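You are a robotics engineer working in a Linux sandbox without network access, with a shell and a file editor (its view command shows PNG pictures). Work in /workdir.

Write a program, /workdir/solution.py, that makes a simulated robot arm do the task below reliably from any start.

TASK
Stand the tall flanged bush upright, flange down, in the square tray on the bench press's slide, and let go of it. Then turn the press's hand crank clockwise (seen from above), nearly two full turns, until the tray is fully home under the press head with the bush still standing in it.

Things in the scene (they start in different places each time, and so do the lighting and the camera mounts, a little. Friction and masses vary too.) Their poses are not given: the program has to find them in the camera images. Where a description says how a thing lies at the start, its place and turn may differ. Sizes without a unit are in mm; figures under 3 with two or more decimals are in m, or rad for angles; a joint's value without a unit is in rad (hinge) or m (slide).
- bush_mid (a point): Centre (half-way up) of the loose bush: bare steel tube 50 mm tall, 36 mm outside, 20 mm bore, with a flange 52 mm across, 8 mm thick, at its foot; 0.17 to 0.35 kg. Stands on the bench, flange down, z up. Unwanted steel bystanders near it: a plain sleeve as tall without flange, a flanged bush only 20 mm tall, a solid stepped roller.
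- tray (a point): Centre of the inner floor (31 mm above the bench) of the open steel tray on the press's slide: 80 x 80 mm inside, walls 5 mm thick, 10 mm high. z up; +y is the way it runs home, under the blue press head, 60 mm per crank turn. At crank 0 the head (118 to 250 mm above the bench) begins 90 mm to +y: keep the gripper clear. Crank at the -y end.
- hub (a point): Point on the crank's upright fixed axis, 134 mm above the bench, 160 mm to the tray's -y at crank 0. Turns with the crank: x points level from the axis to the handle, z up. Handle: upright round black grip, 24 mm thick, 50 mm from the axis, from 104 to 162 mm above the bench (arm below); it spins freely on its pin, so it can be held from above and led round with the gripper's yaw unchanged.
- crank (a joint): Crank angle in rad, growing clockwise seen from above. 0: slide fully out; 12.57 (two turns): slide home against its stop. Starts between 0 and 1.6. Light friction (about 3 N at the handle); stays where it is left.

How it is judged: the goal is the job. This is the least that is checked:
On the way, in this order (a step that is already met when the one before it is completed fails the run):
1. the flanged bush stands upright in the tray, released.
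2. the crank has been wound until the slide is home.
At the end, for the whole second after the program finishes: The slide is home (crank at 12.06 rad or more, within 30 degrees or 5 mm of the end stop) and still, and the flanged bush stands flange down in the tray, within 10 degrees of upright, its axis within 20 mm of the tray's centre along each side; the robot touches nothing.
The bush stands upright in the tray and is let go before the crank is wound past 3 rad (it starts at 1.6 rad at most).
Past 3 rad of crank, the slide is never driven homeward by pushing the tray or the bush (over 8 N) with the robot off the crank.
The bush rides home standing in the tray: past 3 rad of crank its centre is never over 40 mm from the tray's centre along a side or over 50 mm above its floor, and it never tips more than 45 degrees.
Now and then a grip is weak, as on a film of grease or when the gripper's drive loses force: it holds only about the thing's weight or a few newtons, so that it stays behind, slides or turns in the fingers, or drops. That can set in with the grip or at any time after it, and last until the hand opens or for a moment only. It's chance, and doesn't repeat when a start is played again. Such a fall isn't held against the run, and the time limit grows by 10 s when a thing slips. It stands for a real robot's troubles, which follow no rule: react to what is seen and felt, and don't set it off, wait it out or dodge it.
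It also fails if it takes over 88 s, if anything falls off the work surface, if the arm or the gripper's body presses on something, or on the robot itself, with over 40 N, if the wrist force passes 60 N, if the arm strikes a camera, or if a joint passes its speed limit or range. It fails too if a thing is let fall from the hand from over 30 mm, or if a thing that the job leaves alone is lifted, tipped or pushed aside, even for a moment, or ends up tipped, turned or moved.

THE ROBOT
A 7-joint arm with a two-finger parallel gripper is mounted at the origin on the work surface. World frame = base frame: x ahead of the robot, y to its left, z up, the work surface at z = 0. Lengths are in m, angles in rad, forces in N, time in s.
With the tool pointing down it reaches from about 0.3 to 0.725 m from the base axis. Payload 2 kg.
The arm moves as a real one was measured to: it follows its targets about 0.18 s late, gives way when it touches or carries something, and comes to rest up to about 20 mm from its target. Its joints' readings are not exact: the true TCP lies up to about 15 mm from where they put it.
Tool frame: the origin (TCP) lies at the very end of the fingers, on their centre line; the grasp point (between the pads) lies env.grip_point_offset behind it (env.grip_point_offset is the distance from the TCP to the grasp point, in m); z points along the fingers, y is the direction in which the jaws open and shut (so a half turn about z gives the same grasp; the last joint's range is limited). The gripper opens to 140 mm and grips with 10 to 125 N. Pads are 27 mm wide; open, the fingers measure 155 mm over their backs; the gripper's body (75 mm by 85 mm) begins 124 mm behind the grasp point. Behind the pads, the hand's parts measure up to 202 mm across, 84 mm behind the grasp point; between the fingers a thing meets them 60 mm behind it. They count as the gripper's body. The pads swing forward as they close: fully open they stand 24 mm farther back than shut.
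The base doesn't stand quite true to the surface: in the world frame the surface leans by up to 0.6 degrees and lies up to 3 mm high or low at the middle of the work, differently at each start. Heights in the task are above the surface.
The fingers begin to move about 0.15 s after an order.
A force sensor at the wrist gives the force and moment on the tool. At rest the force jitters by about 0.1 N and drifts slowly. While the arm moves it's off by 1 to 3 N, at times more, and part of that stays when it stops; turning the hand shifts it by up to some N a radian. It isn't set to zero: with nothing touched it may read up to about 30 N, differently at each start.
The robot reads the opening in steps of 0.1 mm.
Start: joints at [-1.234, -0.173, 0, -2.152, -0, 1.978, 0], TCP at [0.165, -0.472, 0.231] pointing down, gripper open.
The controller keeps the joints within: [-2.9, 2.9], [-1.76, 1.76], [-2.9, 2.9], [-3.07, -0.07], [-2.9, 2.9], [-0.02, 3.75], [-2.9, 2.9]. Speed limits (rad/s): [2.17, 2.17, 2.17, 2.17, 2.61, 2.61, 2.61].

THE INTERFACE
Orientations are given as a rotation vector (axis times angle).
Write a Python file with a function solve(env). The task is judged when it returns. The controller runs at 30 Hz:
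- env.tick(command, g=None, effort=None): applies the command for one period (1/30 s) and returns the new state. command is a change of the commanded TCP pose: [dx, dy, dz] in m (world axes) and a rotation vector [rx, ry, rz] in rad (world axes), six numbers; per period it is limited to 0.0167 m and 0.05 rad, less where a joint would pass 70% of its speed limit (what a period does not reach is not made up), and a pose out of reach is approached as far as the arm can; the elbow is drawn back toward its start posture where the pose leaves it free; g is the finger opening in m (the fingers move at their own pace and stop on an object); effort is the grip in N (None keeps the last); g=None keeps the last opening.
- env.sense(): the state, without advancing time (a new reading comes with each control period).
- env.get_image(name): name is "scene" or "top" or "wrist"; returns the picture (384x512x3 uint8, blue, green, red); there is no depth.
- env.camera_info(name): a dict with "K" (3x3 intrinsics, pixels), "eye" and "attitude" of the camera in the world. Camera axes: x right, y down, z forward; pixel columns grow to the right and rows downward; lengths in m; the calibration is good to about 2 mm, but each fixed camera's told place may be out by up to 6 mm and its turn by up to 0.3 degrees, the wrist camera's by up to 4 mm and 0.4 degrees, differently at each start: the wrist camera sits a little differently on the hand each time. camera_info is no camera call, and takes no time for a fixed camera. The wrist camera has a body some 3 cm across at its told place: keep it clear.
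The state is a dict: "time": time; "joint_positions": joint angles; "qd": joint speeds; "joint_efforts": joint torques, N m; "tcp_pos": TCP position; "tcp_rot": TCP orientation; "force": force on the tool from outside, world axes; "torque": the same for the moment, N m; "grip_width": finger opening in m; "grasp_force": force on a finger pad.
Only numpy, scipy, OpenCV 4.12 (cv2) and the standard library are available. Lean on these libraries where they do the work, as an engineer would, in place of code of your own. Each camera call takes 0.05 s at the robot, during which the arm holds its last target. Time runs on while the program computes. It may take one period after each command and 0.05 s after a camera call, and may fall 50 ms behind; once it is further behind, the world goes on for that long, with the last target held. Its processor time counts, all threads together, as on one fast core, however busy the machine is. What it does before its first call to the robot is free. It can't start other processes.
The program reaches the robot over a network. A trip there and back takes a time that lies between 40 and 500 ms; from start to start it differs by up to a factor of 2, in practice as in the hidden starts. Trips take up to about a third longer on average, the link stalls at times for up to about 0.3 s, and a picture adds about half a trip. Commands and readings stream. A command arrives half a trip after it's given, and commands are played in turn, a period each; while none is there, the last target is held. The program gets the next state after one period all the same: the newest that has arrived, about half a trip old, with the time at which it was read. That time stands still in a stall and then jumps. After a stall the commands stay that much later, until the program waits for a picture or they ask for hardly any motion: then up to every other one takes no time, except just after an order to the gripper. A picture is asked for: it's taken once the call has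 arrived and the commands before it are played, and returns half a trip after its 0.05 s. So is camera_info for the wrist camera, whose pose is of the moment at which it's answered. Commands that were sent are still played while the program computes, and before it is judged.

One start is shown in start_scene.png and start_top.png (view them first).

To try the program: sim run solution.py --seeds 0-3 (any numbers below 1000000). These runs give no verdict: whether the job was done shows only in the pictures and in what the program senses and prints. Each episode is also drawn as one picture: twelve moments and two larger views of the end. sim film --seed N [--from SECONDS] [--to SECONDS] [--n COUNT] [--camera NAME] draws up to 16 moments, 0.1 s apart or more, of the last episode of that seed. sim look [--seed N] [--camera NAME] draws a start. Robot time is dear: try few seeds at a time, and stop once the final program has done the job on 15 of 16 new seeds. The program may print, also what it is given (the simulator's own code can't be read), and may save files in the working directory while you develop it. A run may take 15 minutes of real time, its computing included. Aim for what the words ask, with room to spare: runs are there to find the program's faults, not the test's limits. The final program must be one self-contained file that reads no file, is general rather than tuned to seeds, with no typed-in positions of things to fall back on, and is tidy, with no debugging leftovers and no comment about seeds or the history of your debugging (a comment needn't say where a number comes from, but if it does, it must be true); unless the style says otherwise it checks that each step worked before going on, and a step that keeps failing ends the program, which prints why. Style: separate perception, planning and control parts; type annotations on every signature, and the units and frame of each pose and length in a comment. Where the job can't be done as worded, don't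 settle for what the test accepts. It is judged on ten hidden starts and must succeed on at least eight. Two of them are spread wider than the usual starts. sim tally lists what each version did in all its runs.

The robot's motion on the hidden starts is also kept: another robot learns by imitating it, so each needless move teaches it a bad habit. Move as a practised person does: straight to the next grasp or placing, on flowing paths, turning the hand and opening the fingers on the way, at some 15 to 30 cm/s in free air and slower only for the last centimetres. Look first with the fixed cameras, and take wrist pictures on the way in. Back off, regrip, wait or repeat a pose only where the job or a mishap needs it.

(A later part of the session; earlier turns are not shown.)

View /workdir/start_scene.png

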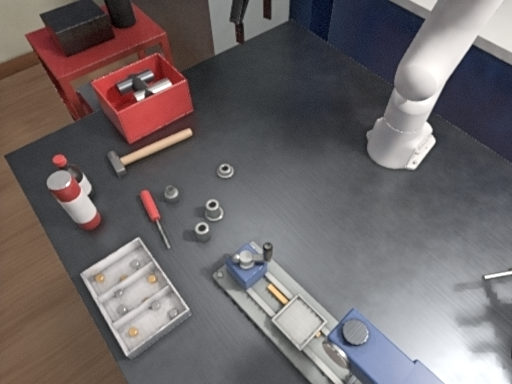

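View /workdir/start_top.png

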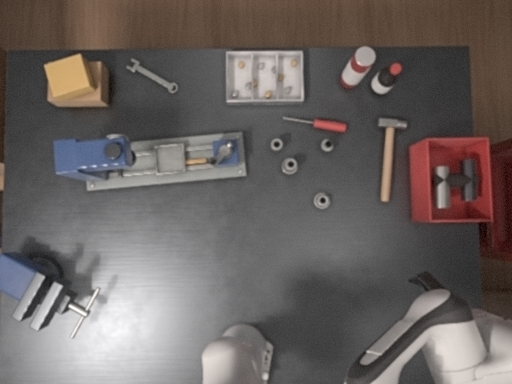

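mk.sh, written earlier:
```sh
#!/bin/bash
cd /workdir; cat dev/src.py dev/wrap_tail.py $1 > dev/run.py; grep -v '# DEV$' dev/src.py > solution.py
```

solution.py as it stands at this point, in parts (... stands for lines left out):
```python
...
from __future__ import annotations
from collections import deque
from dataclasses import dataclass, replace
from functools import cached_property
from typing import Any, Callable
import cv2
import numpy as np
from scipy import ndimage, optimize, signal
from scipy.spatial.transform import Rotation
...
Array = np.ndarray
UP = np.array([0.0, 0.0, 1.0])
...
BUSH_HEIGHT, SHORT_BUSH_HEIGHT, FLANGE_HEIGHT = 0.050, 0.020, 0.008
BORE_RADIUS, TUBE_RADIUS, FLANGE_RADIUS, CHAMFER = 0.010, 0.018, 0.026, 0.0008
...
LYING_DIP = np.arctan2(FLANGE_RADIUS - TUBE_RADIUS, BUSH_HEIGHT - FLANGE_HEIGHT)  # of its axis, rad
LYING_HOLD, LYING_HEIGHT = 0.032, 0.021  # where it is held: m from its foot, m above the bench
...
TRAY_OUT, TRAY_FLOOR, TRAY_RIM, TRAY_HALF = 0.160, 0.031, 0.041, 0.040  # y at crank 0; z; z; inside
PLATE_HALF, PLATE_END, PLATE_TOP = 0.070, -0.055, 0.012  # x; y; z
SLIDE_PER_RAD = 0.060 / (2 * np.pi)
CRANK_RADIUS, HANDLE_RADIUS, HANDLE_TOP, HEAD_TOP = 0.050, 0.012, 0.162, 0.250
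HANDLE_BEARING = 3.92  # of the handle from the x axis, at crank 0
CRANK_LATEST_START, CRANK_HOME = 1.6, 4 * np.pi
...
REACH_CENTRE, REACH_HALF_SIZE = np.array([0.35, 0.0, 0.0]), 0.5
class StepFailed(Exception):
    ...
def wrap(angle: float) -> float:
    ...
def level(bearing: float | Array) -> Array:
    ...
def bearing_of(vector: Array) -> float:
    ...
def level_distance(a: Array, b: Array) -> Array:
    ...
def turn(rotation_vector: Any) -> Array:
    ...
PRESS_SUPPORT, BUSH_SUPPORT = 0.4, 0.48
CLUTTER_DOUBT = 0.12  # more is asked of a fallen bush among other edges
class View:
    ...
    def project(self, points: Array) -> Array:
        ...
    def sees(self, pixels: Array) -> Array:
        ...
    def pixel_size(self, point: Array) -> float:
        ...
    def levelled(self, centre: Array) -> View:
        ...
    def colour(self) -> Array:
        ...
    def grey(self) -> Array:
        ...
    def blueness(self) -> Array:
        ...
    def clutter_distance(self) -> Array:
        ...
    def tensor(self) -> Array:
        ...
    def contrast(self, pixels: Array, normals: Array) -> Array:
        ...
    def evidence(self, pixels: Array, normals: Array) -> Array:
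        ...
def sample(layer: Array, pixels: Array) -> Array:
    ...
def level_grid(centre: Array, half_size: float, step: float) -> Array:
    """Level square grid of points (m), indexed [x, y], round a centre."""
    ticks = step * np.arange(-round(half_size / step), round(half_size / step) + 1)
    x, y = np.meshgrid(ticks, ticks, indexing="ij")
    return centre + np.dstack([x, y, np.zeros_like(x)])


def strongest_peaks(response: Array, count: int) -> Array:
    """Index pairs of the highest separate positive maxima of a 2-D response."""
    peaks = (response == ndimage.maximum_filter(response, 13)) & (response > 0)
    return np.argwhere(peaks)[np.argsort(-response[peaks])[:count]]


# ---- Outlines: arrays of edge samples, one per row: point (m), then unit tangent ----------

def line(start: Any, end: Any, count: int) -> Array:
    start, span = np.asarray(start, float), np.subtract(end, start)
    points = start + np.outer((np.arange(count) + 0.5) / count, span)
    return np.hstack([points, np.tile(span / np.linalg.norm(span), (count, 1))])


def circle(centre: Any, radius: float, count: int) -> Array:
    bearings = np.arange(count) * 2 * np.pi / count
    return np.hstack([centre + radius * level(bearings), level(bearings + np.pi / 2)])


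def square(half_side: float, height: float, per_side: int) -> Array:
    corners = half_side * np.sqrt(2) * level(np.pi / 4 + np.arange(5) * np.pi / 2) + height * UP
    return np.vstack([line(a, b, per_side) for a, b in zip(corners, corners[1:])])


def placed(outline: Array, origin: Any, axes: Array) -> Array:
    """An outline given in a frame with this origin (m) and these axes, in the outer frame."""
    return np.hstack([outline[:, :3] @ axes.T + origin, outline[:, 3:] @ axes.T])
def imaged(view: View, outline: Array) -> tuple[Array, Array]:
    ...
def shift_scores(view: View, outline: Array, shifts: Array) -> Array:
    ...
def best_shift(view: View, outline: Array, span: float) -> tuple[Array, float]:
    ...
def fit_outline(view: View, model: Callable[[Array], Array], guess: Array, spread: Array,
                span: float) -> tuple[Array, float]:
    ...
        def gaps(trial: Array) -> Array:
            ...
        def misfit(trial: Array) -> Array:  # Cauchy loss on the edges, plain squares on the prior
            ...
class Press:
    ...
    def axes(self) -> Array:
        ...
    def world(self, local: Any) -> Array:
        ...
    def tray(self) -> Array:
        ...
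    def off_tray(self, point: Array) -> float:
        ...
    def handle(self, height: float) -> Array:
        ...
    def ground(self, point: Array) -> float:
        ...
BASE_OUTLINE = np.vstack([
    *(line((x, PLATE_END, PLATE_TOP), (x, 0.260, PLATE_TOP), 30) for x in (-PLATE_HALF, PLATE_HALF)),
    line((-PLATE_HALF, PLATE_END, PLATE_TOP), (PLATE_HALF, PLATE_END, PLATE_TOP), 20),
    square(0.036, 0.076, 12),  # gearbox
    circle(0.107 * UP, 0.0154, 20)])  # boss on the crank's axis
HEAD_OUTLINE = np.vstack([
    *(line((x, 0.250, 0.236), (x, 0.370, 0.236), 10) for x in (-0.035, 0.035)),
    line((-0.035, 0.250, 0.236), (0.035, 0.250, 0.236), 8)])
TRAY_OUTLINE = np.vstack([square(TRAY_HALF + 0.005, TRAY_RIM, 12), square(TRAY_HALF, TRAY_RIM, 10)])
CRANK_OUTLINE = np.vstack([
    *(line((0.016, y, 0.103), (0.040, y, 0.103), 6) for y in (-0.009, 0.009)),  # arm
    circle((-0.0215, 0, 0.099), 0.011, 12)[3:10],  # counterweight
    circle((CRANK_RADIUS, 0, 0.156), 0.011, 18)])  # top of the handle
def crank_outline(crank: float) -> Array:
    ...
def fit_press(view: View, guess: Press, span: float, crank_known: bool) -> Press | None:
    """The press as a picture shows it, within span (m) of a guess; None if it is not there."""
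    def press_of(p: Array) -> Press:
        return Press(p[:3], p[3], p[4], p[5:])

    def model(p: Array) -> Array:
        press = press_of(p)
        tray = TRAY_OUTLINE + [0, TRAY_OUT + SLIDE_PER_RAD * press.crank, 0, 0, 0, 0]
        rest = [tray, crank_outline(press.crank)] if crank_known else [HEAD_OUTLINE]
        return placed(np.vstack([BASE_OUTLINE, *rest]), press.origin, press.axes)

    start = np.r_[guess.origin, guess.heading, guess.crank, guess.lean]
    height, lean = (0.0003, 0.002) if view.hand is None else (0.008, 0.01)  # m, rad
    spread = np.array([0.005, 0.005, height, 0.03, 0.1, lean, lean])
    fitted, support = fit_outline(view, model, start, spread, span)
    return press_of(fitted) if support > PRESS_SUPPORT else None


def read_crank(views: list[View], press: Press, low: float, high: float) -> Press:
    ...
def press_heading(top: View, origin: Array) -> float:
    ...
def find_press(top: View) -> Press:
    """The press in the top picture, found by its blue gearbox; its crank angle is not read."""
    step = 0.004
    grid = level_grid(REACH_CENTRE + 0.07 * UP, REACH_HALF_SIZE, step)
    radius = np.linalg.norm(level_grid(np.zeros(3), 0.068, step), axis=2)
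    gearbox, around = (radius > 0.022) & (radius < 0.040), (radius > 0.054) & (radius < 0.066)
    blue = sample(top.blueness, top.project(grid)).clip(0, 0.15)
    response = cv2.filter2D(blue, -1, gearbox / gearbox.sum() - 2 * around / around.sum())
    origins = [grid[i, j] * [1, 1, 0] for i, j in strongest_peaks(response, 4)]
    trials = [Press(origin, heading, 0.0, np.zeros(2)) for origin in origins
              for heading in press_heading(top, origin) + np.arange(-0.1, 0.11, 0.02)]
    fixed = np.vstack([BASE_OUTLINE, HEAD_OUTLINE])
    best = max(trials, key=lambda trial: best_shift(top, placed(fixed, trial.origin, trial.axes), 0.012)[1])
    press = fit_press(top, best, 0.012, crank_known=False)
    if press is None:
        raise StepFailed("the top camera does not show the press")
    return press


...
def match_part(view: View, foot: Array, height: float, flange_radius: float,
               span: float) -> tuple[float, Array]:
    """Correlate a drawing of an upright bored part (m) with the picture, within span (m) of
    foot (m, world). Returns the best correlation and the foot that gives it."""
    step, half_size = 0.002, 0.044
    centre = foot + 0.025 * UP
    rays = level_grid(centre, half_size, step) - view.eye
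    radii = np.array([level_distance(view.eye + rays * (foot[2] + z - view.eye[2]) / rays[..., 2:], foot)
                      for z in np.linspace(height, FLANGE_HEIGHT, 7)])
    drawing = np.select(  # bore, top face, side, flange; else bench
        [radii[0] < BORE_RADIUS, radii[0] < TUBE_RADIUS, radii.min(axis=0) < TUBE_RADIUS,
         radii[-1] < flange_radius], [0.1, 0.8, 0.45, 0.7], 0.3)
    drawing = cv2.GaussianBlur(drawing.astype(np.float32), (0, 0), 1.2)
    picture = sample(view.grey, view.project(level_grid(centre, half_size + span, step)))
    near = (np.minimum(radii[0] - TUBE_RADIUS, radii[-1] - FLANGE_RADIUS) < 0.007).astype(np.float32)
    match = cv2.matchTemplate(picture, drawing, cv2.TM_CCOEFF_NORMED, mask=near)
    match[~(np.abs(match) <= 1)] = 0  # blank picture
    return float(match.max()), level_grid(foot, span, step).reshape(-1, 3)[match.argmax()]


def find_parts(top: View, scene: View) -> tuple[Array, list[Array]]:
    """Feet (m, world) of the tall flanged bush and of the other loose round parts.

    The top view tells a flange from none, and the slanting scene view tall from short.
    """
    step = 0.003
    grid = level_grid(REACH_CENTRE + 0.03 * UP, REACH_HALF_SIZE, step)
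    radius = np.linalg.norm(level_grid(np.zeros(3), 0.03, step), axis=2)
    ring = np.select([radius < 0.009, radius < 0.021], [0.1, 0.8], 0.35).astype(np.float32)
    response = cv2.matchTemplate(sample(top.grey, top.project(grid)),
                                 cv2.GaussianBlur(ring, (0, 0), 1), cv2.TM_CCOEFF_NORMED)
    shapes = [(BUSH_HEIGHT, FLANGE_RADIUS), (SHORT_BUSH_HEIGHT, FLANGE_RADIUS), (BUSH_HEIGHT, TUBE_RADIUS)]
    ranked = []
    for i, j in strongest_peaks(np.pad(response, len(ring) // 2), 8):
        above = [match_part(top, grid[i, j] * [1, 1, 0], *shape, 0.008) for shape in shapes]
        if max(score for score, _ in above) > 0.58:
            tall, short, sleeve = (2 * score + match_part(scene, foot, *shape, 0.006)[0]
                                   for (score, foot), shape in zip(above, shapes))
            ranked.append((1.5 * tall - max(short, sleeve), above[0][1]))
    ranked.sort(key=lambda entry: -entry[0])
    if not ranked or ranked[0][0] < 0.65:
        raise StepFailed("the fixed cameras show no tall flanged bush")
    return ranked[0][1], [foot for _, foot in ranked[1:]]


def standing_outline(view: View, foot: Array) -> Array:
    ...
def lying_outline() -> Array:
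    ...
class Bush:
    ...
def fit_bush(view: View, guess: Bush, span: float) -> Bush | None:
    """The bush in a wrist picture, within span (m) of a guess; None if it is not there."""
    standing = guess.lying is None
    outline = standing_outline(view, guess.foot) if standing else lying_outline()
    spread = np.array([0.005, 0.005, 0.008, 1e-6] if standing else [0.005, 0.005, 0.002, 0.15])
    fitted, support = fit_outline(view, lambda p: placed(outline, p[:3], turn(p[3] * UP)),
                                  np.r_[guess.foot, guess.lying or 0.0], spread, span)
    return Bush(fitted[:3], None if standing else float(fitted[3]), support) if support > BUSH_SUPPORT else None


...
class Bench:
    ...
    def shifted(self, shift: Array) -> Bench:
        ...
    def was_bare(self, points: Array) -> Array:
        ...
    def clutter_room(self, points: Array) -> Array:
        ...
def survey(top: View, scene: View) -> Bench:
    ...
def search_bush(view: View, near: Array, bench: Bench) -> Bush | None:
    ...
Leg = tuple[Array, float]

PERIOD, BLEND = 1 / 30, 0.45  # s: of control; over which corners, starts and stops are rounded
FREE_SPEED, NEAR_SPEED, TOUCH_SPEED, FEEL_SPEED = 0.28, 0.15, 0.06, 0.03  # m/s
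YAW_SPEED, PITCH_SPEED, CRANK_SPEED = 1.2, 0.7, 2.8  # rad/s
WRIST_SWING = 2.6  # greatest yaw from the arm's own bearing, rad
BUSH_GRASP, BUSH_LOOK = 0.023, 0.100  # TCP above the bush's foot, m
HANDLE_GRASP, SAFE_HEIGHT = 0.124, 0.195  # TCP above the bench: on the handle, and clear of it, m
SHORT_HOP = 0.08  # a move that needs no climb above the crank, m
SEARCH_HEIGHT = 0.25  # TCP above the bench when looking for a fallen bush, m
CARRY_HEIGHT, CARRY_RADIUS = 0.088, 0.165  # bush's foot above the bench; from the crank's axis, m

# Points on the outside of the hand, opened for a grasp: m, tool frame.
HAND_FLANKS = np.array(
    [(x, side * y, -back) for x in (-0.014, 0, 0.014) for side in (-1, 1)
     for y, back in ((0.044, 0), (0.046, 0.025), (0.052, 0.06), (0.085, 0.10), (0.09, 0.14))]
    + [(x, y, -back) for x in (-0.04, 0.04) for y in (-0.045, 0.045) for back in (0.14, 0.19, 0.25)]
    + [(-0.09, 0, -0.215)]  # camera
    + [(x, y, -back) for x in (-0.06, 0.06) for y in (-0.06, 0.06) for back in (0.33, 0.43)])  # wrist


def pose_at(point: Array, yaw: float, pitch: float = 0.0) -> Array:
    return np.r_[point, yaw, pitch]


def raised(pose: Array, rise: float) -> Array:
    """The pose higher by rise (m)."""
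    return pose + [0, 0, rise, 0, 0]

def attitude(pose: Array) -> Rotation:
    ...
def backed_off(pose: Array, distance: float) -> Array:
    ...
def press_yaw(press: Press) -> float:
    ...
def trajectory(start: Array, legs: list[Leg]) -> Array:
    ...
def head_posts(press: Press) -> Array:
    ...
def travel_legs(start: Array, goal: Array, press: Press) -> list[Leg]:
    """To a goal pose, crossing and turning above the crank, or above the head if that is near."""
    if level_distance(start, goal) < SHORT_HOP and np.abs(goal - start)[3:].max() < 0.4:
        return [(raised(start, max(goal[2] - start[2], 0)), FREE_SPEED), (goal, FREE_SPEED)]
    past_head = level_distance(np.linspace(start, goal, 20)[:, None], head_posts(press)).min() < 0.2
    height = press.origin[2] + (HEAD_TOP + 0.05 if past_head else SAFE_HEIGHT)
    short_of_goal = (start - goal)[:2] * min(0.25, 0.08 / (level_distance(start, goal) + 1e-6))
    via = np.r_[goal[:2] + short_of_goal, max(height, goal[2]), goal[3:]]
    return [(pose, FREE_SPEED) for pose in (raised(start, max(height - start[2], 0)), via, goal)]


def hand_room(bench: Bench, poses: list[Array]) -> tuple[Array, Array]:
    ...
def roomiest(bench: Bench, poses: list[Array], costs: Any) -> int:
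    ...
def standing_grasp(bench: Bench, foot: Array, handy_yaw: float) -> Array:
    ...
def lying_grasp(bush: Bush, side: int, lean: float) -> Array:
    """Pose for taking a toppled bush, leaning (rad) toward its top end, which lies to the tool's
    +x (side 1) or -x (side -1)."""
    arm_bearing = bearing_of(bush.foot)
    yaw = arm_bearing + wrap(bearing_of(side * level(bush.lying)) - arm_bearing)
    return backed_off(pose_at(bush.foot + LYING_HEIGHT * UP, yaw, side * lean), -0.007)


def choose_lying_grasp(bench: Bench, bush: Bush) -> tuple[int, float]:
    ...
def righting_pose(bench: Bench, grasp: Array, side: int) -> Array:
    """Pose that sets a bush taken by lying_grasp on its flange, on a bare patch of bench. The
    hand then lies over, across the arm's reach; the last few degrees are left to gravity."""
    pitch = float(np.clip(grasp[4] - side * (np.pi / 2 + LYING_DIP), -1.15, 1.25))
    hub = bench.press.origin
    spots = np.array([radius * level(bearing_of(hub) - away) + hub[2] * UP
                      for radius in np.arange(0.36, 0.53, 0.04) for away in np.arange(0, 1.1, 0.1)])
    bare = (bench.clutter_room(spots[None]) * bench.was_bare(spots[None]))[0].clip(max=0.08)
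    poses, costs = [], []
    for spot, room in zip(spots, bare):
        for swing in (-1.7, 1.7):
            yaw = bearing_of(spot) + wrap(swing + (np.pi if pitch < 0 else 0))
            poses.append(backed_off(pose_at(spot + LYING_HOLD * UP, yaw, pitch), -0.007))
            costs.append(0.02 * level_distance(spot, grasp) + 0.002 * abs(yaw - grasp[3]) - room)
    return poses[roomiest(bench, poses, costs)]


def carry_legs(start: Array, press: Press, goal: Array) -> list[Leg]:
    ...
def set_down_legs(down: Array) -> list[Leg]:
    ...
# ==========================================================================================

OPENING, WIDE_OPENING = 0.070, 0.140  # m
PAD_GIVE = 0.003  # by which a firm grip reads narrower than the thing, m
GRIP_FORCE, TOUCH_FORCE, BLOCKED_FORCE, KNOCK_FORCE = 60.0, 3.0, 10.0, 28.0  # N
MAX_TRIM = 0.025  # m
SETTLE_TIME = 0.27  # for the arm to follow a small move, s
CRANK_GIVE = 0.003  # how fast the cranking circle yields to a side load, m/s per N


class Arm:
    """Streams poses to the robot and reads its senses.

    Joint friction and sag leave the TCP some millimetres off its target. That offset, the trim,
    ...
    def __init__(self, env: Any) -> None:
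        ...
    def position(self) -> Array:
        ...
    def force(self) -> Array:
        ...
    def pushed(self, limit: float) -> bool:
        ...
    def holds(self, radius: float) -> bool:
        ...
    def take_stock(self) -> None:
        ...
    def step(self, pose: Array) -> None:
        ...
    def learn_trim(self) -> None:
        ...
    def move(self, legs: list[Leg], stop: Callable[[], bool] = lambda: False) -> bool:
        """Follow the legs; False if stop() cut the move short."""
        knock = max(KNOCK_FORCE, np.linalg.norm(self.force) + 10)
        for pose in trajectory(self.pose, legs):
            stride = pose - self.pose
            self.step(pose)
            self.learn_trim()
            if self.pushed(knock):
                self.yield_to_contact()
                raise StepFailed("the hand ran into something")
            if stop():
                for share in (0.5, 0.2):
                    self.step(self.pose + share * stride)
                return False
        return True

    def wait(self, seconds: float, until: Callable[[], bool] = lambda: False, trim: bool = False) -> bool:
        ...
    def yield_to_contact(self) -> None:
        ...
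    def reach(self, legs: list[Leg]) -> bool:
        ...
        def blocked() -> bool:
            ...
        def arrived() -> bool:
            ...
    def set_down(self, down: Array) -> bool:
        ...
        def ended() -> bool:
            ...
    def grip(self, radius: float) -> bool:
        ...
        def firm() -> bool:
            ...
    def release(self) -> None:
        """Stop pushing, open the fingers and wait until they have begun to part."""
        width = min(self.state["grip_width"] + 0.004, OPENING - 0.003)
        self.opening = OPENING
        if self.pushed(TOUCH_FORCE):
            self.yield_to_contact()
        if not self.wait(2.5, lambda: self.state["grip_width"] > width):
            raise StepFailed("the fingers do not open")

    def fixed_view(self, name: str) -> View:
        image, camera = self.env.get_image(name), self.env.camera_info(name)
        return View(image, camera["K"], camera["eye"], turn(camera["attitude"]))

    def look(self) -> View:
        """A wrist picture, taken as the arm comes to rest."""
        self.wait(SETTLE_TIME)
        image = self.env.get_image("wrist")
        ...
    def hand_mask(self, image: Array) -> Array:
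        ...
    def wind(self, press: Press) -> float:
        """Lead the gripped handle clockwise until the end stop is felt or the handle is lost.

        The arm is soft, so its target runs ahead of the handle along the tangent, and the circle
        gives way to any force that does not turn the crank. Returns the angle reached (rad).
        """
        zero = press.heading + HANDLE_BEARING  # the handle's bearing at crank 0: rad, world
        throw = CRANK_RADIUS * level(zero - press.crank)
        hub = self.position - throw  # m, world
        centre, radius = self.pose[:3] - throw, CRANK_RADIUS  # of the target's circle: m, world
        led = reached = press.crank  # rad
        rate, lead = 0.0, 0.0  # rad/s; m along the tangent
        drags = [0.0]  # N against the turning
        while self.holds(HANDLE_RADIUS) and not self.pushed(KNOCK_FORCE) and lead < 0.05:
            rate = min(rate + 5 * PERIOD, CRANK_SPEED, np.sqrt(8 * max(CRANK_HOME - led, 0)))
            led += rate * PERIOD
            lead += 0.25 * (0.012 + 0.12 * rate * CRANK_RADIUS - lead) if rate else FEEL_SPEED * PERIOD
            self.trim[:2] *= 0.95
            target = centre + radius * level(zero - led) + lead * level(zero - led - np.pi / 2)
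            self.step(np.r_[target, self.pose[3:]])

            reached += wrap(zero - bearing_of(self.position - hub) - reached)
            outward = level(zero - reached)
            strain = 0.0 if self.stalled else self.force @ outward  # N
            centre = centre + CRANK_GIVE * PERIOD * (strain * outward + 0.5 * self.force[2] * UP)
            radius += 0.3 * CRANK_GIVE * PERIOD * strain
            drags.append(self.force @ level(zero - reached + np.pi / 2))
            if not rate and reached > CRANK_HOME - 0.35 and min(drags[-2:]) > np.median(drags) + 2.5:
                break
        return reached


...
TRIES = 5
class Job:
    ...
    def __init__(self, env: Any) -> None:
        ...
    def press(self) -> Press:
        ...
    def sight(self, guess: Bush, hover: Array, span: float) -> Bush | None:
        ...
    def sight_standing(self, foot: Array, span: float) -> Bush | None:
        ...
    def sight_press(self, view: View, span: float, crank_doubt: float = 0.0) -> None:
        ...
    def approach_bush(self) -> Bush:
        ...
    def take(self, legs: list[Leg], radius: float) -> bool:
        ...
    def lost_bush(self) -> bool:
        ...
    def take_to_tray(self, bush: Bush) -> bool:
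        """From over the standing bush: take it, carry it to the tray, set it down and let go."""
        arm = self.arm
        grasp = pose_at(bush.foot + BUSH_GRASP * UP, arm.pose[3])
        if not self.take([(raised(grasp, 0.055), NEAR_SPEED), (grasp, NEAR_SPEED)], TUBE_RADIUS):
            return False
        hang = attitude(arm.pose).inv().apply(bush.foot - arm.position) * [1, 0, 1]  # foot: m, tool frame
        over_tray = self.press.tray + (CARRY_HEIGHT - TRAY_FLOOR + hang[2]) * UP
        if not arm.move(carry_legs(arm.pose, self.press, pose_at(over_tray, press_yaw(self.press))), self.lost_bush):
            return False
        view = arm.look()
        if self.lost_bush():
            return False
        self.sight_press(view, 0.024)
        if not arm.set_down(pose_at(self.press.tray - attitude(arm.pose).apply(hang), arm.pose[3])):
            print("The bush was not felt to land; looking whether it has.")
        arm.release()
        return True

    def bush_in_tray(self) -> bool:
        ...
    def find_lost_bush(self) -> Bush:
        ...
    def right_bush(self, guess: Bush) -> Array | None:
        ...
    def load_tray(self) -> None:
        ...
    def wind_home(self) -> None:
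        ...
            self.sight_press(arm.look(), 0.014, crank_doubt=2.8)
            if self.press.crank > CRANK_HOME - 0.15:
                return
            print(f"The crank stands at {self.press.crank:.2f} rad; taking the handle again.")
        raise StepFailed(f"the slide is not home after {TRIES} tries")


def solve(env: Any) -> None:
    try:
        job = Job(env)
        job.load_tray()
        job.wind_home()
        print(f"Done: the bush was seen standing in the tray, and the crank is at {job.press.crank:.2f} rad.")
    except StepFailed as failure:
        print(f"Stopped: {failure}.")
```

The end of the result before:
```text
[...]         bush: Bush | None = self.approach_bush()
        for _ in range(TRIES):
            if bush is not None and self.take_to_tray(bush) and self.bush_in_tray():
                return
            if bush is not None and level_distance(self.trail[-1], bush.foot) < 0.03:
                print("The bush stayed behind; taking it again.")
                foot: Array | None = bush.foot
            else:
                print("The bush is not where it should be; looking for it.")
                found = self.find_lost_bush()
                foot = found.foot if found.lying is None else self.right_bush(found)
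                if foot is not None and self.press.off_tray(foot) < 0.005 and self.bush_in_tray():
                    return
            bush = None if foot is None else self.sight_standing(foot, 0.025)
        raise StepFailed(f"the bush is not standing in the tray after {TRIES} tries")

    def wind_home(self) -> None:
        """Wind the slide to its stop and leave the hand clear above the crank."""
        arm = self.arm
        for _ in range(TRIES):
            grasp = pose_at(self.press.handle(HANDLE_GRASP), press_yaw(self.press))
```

```bash
cd /workdir; python3 - <<'E'
s=open('dev/src.py').read()
def rep(a,b,n=1):
    global s
    assert s.count(a)==n,(s.count(a),a); s=s.replace(a,b)
rep("the last few degrees are left to gravity","any tilt that remains is left to gravity")
rep("side * lean), -0.007)","side * lean), -LYING_GRASP)")
rep("yaw, pitch), -0.007))","yaw, pitch), -LYING_GRASP))")
rep("HANDLE_GRASP, SAFE_HEIGHT =","LYING_GRASP = 0.007  # TCP past a toppled bush's axis, m\nHANDLE_GRASP, SAFE_HEIGHT =")
rep("count: int) -> Array:\n    start, span =",'count: int) -> Array:\n    """Straight edge between two points (m)."""\n    start, span =')
rep("count: int) -> Array:\n    bearings =",'count: int) -> Array:\n    """Level circle (m)."""\n    bearings =')
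rep("per_side: int) -> Array:\n",'per_side: int) -> Array:\n    """Level square (m) about the z axis."""\n')
rep("pitch: float = 0.0) -> Array:\n",'pitch: float = 0.0) -> Array:\n    """Pose with the TCP at a point (m, world); yaw and pitch in rad."""\n')
rep("def fixed_view(self, name: str) -> View:\n",'def fixed_view(self, name: str) -> View:\n        """A picture from the "top" or "scene" camera."""\n')
rep("def solve(env: Any) -> None:\n",'def solve(env: Any) -> None:\n    """Do the job, or print why it was given up."""\n')
rep("    step = 0.004\n","    step = 0.004  # m\n"); rep("    step = 0.003\n","    step = 0.003  # m\n"); rep("0.002, 0.044\n","0.002, 0.044  # m\n")
rep('''        over_tray = self.press.tray + (CARRY_HEIGHT - TRAY_FLOOR + hang[2]) * UP
        if not arm.move(carry_legs(arm.pose, self.press, pose_at(over_tray, press_yaw(self.press))), self.lost_bush):
''','''        rise = CARRY_HEIGHT - TRAY_FLOOR + hang[2]  # of the TCP over the tray's floor, m
        over_tray = pose_at(self.press.tray + rise * UP, press_yaw(self.press))
        if not arm.move(carry_legs(arm.pose, self.press, over_tray), self.lost_bush):
''')
rep('''            lead += 0.25 * (0.012 + 0.12 * rate * CRANK_RADIUS - lead) if rate else FEEL_SPEED * PERIOD
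''','''            if rate:
                lead += 0.25 * (CRANK_LEAD + CRANK_LEAD_TIME * rate * CRANK_RADIUS - lead)
            else:  # feel for the stop
                lead += FEEL_SPEED * PERIOD
''')
rep("CRANK_GIVE = 0.003","CRANK_LEAD, CRANK_LEAD_TIME = 0.012, 0.12  # target's lead against friction, m; against damping, s\nCRANK_GIVE = 0.003")
rep("        knock = max(KNOCK_FORCE, np.linalg.norm(self.force) + 10)\n","        knock = max(KNOCK_FORCE, np.linalg.norm(self.force) + 10)  # N\n")
rep("OPENING - 0.003)\n","OPENING - 0.003)  # m\n")
rep("(HEAD_TOP + 0.05 if past_head else SAFE_HEIGHT)\n","(HEAD_TOP + 0.05 if past_head else SAFE_HEIGHT)  # m, world\n")
rep("if standing else [0.005, 0.005, 0.002, 0.15])\n","if standing else [0.005, 0.005, 0.002, 0.15])  # m, rad\n")
rep("0.03, 0.1, lean, lean])\n","0.03, 0.1, lean, lean])  # m, then rad\n")
open('dev/src.py','w').write(s)
E
dev/mk.sh; grep -n "log(\|DEV\|seed" solution.py; python3 -c "import solution"; wc -l solution.py; sim run solution.py --seeds 100-103
```

```text
1132 solution.py
seed 100: ran (23.12 s, 0.17 s of it while the program computed)
  peaks (forces smoothed over 0.04 s; joint_speed as a share of its limit): {'wrist_N': 11.1, 'joint_speed': 0.46}
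  printed:
    Done: the bush was seen standing in the tray, and the crank is at 12.58 rad.
seed 101: ran (22.81 s, 0.17 s of it while the program computed)
  peaks (forces smoothed over 0.04 s; joint_speed as a share of its limit): {'wrist_N': 9.49, 'joint_speed': 0.42}
  printed:
    Done: the bush was seen standing in the tray, and the crank is at 12.56 rad.
seed 102: ran (22.27 s, 0.17 s of it while the program computed)
  peaks (forces smoothed over 0.04 s; joint_speed as a share of its limit): {'wrist_N': 9.07, 'joint_speed': 0.45}
  printed:
    Done: the bush was seen standing in the tray, and the crank is at 12.58 rad.
seed 103: ran (23.67 s, 0.18 s of it while the program computed)
  peaks (forces smoothed over 0.04 s; joint_speed as a share of its limit): {'wrist_N': 13.02, 'joint_speed': 0.36}
  printed:
    Done: the bush was seen standing in the tray, and the crank is at 12.58 rad.
seed 100 drawn, picture: /workdir/pics/film_40_100.png
seed 101 drawn, picture: /workdir/pics/film_40_101.png
seed 102 drawn, picture: /workdir/pics/film_40_102.png
seed 103 drawn, picture: /workdir/pics/film_40_103.png
4 run
```

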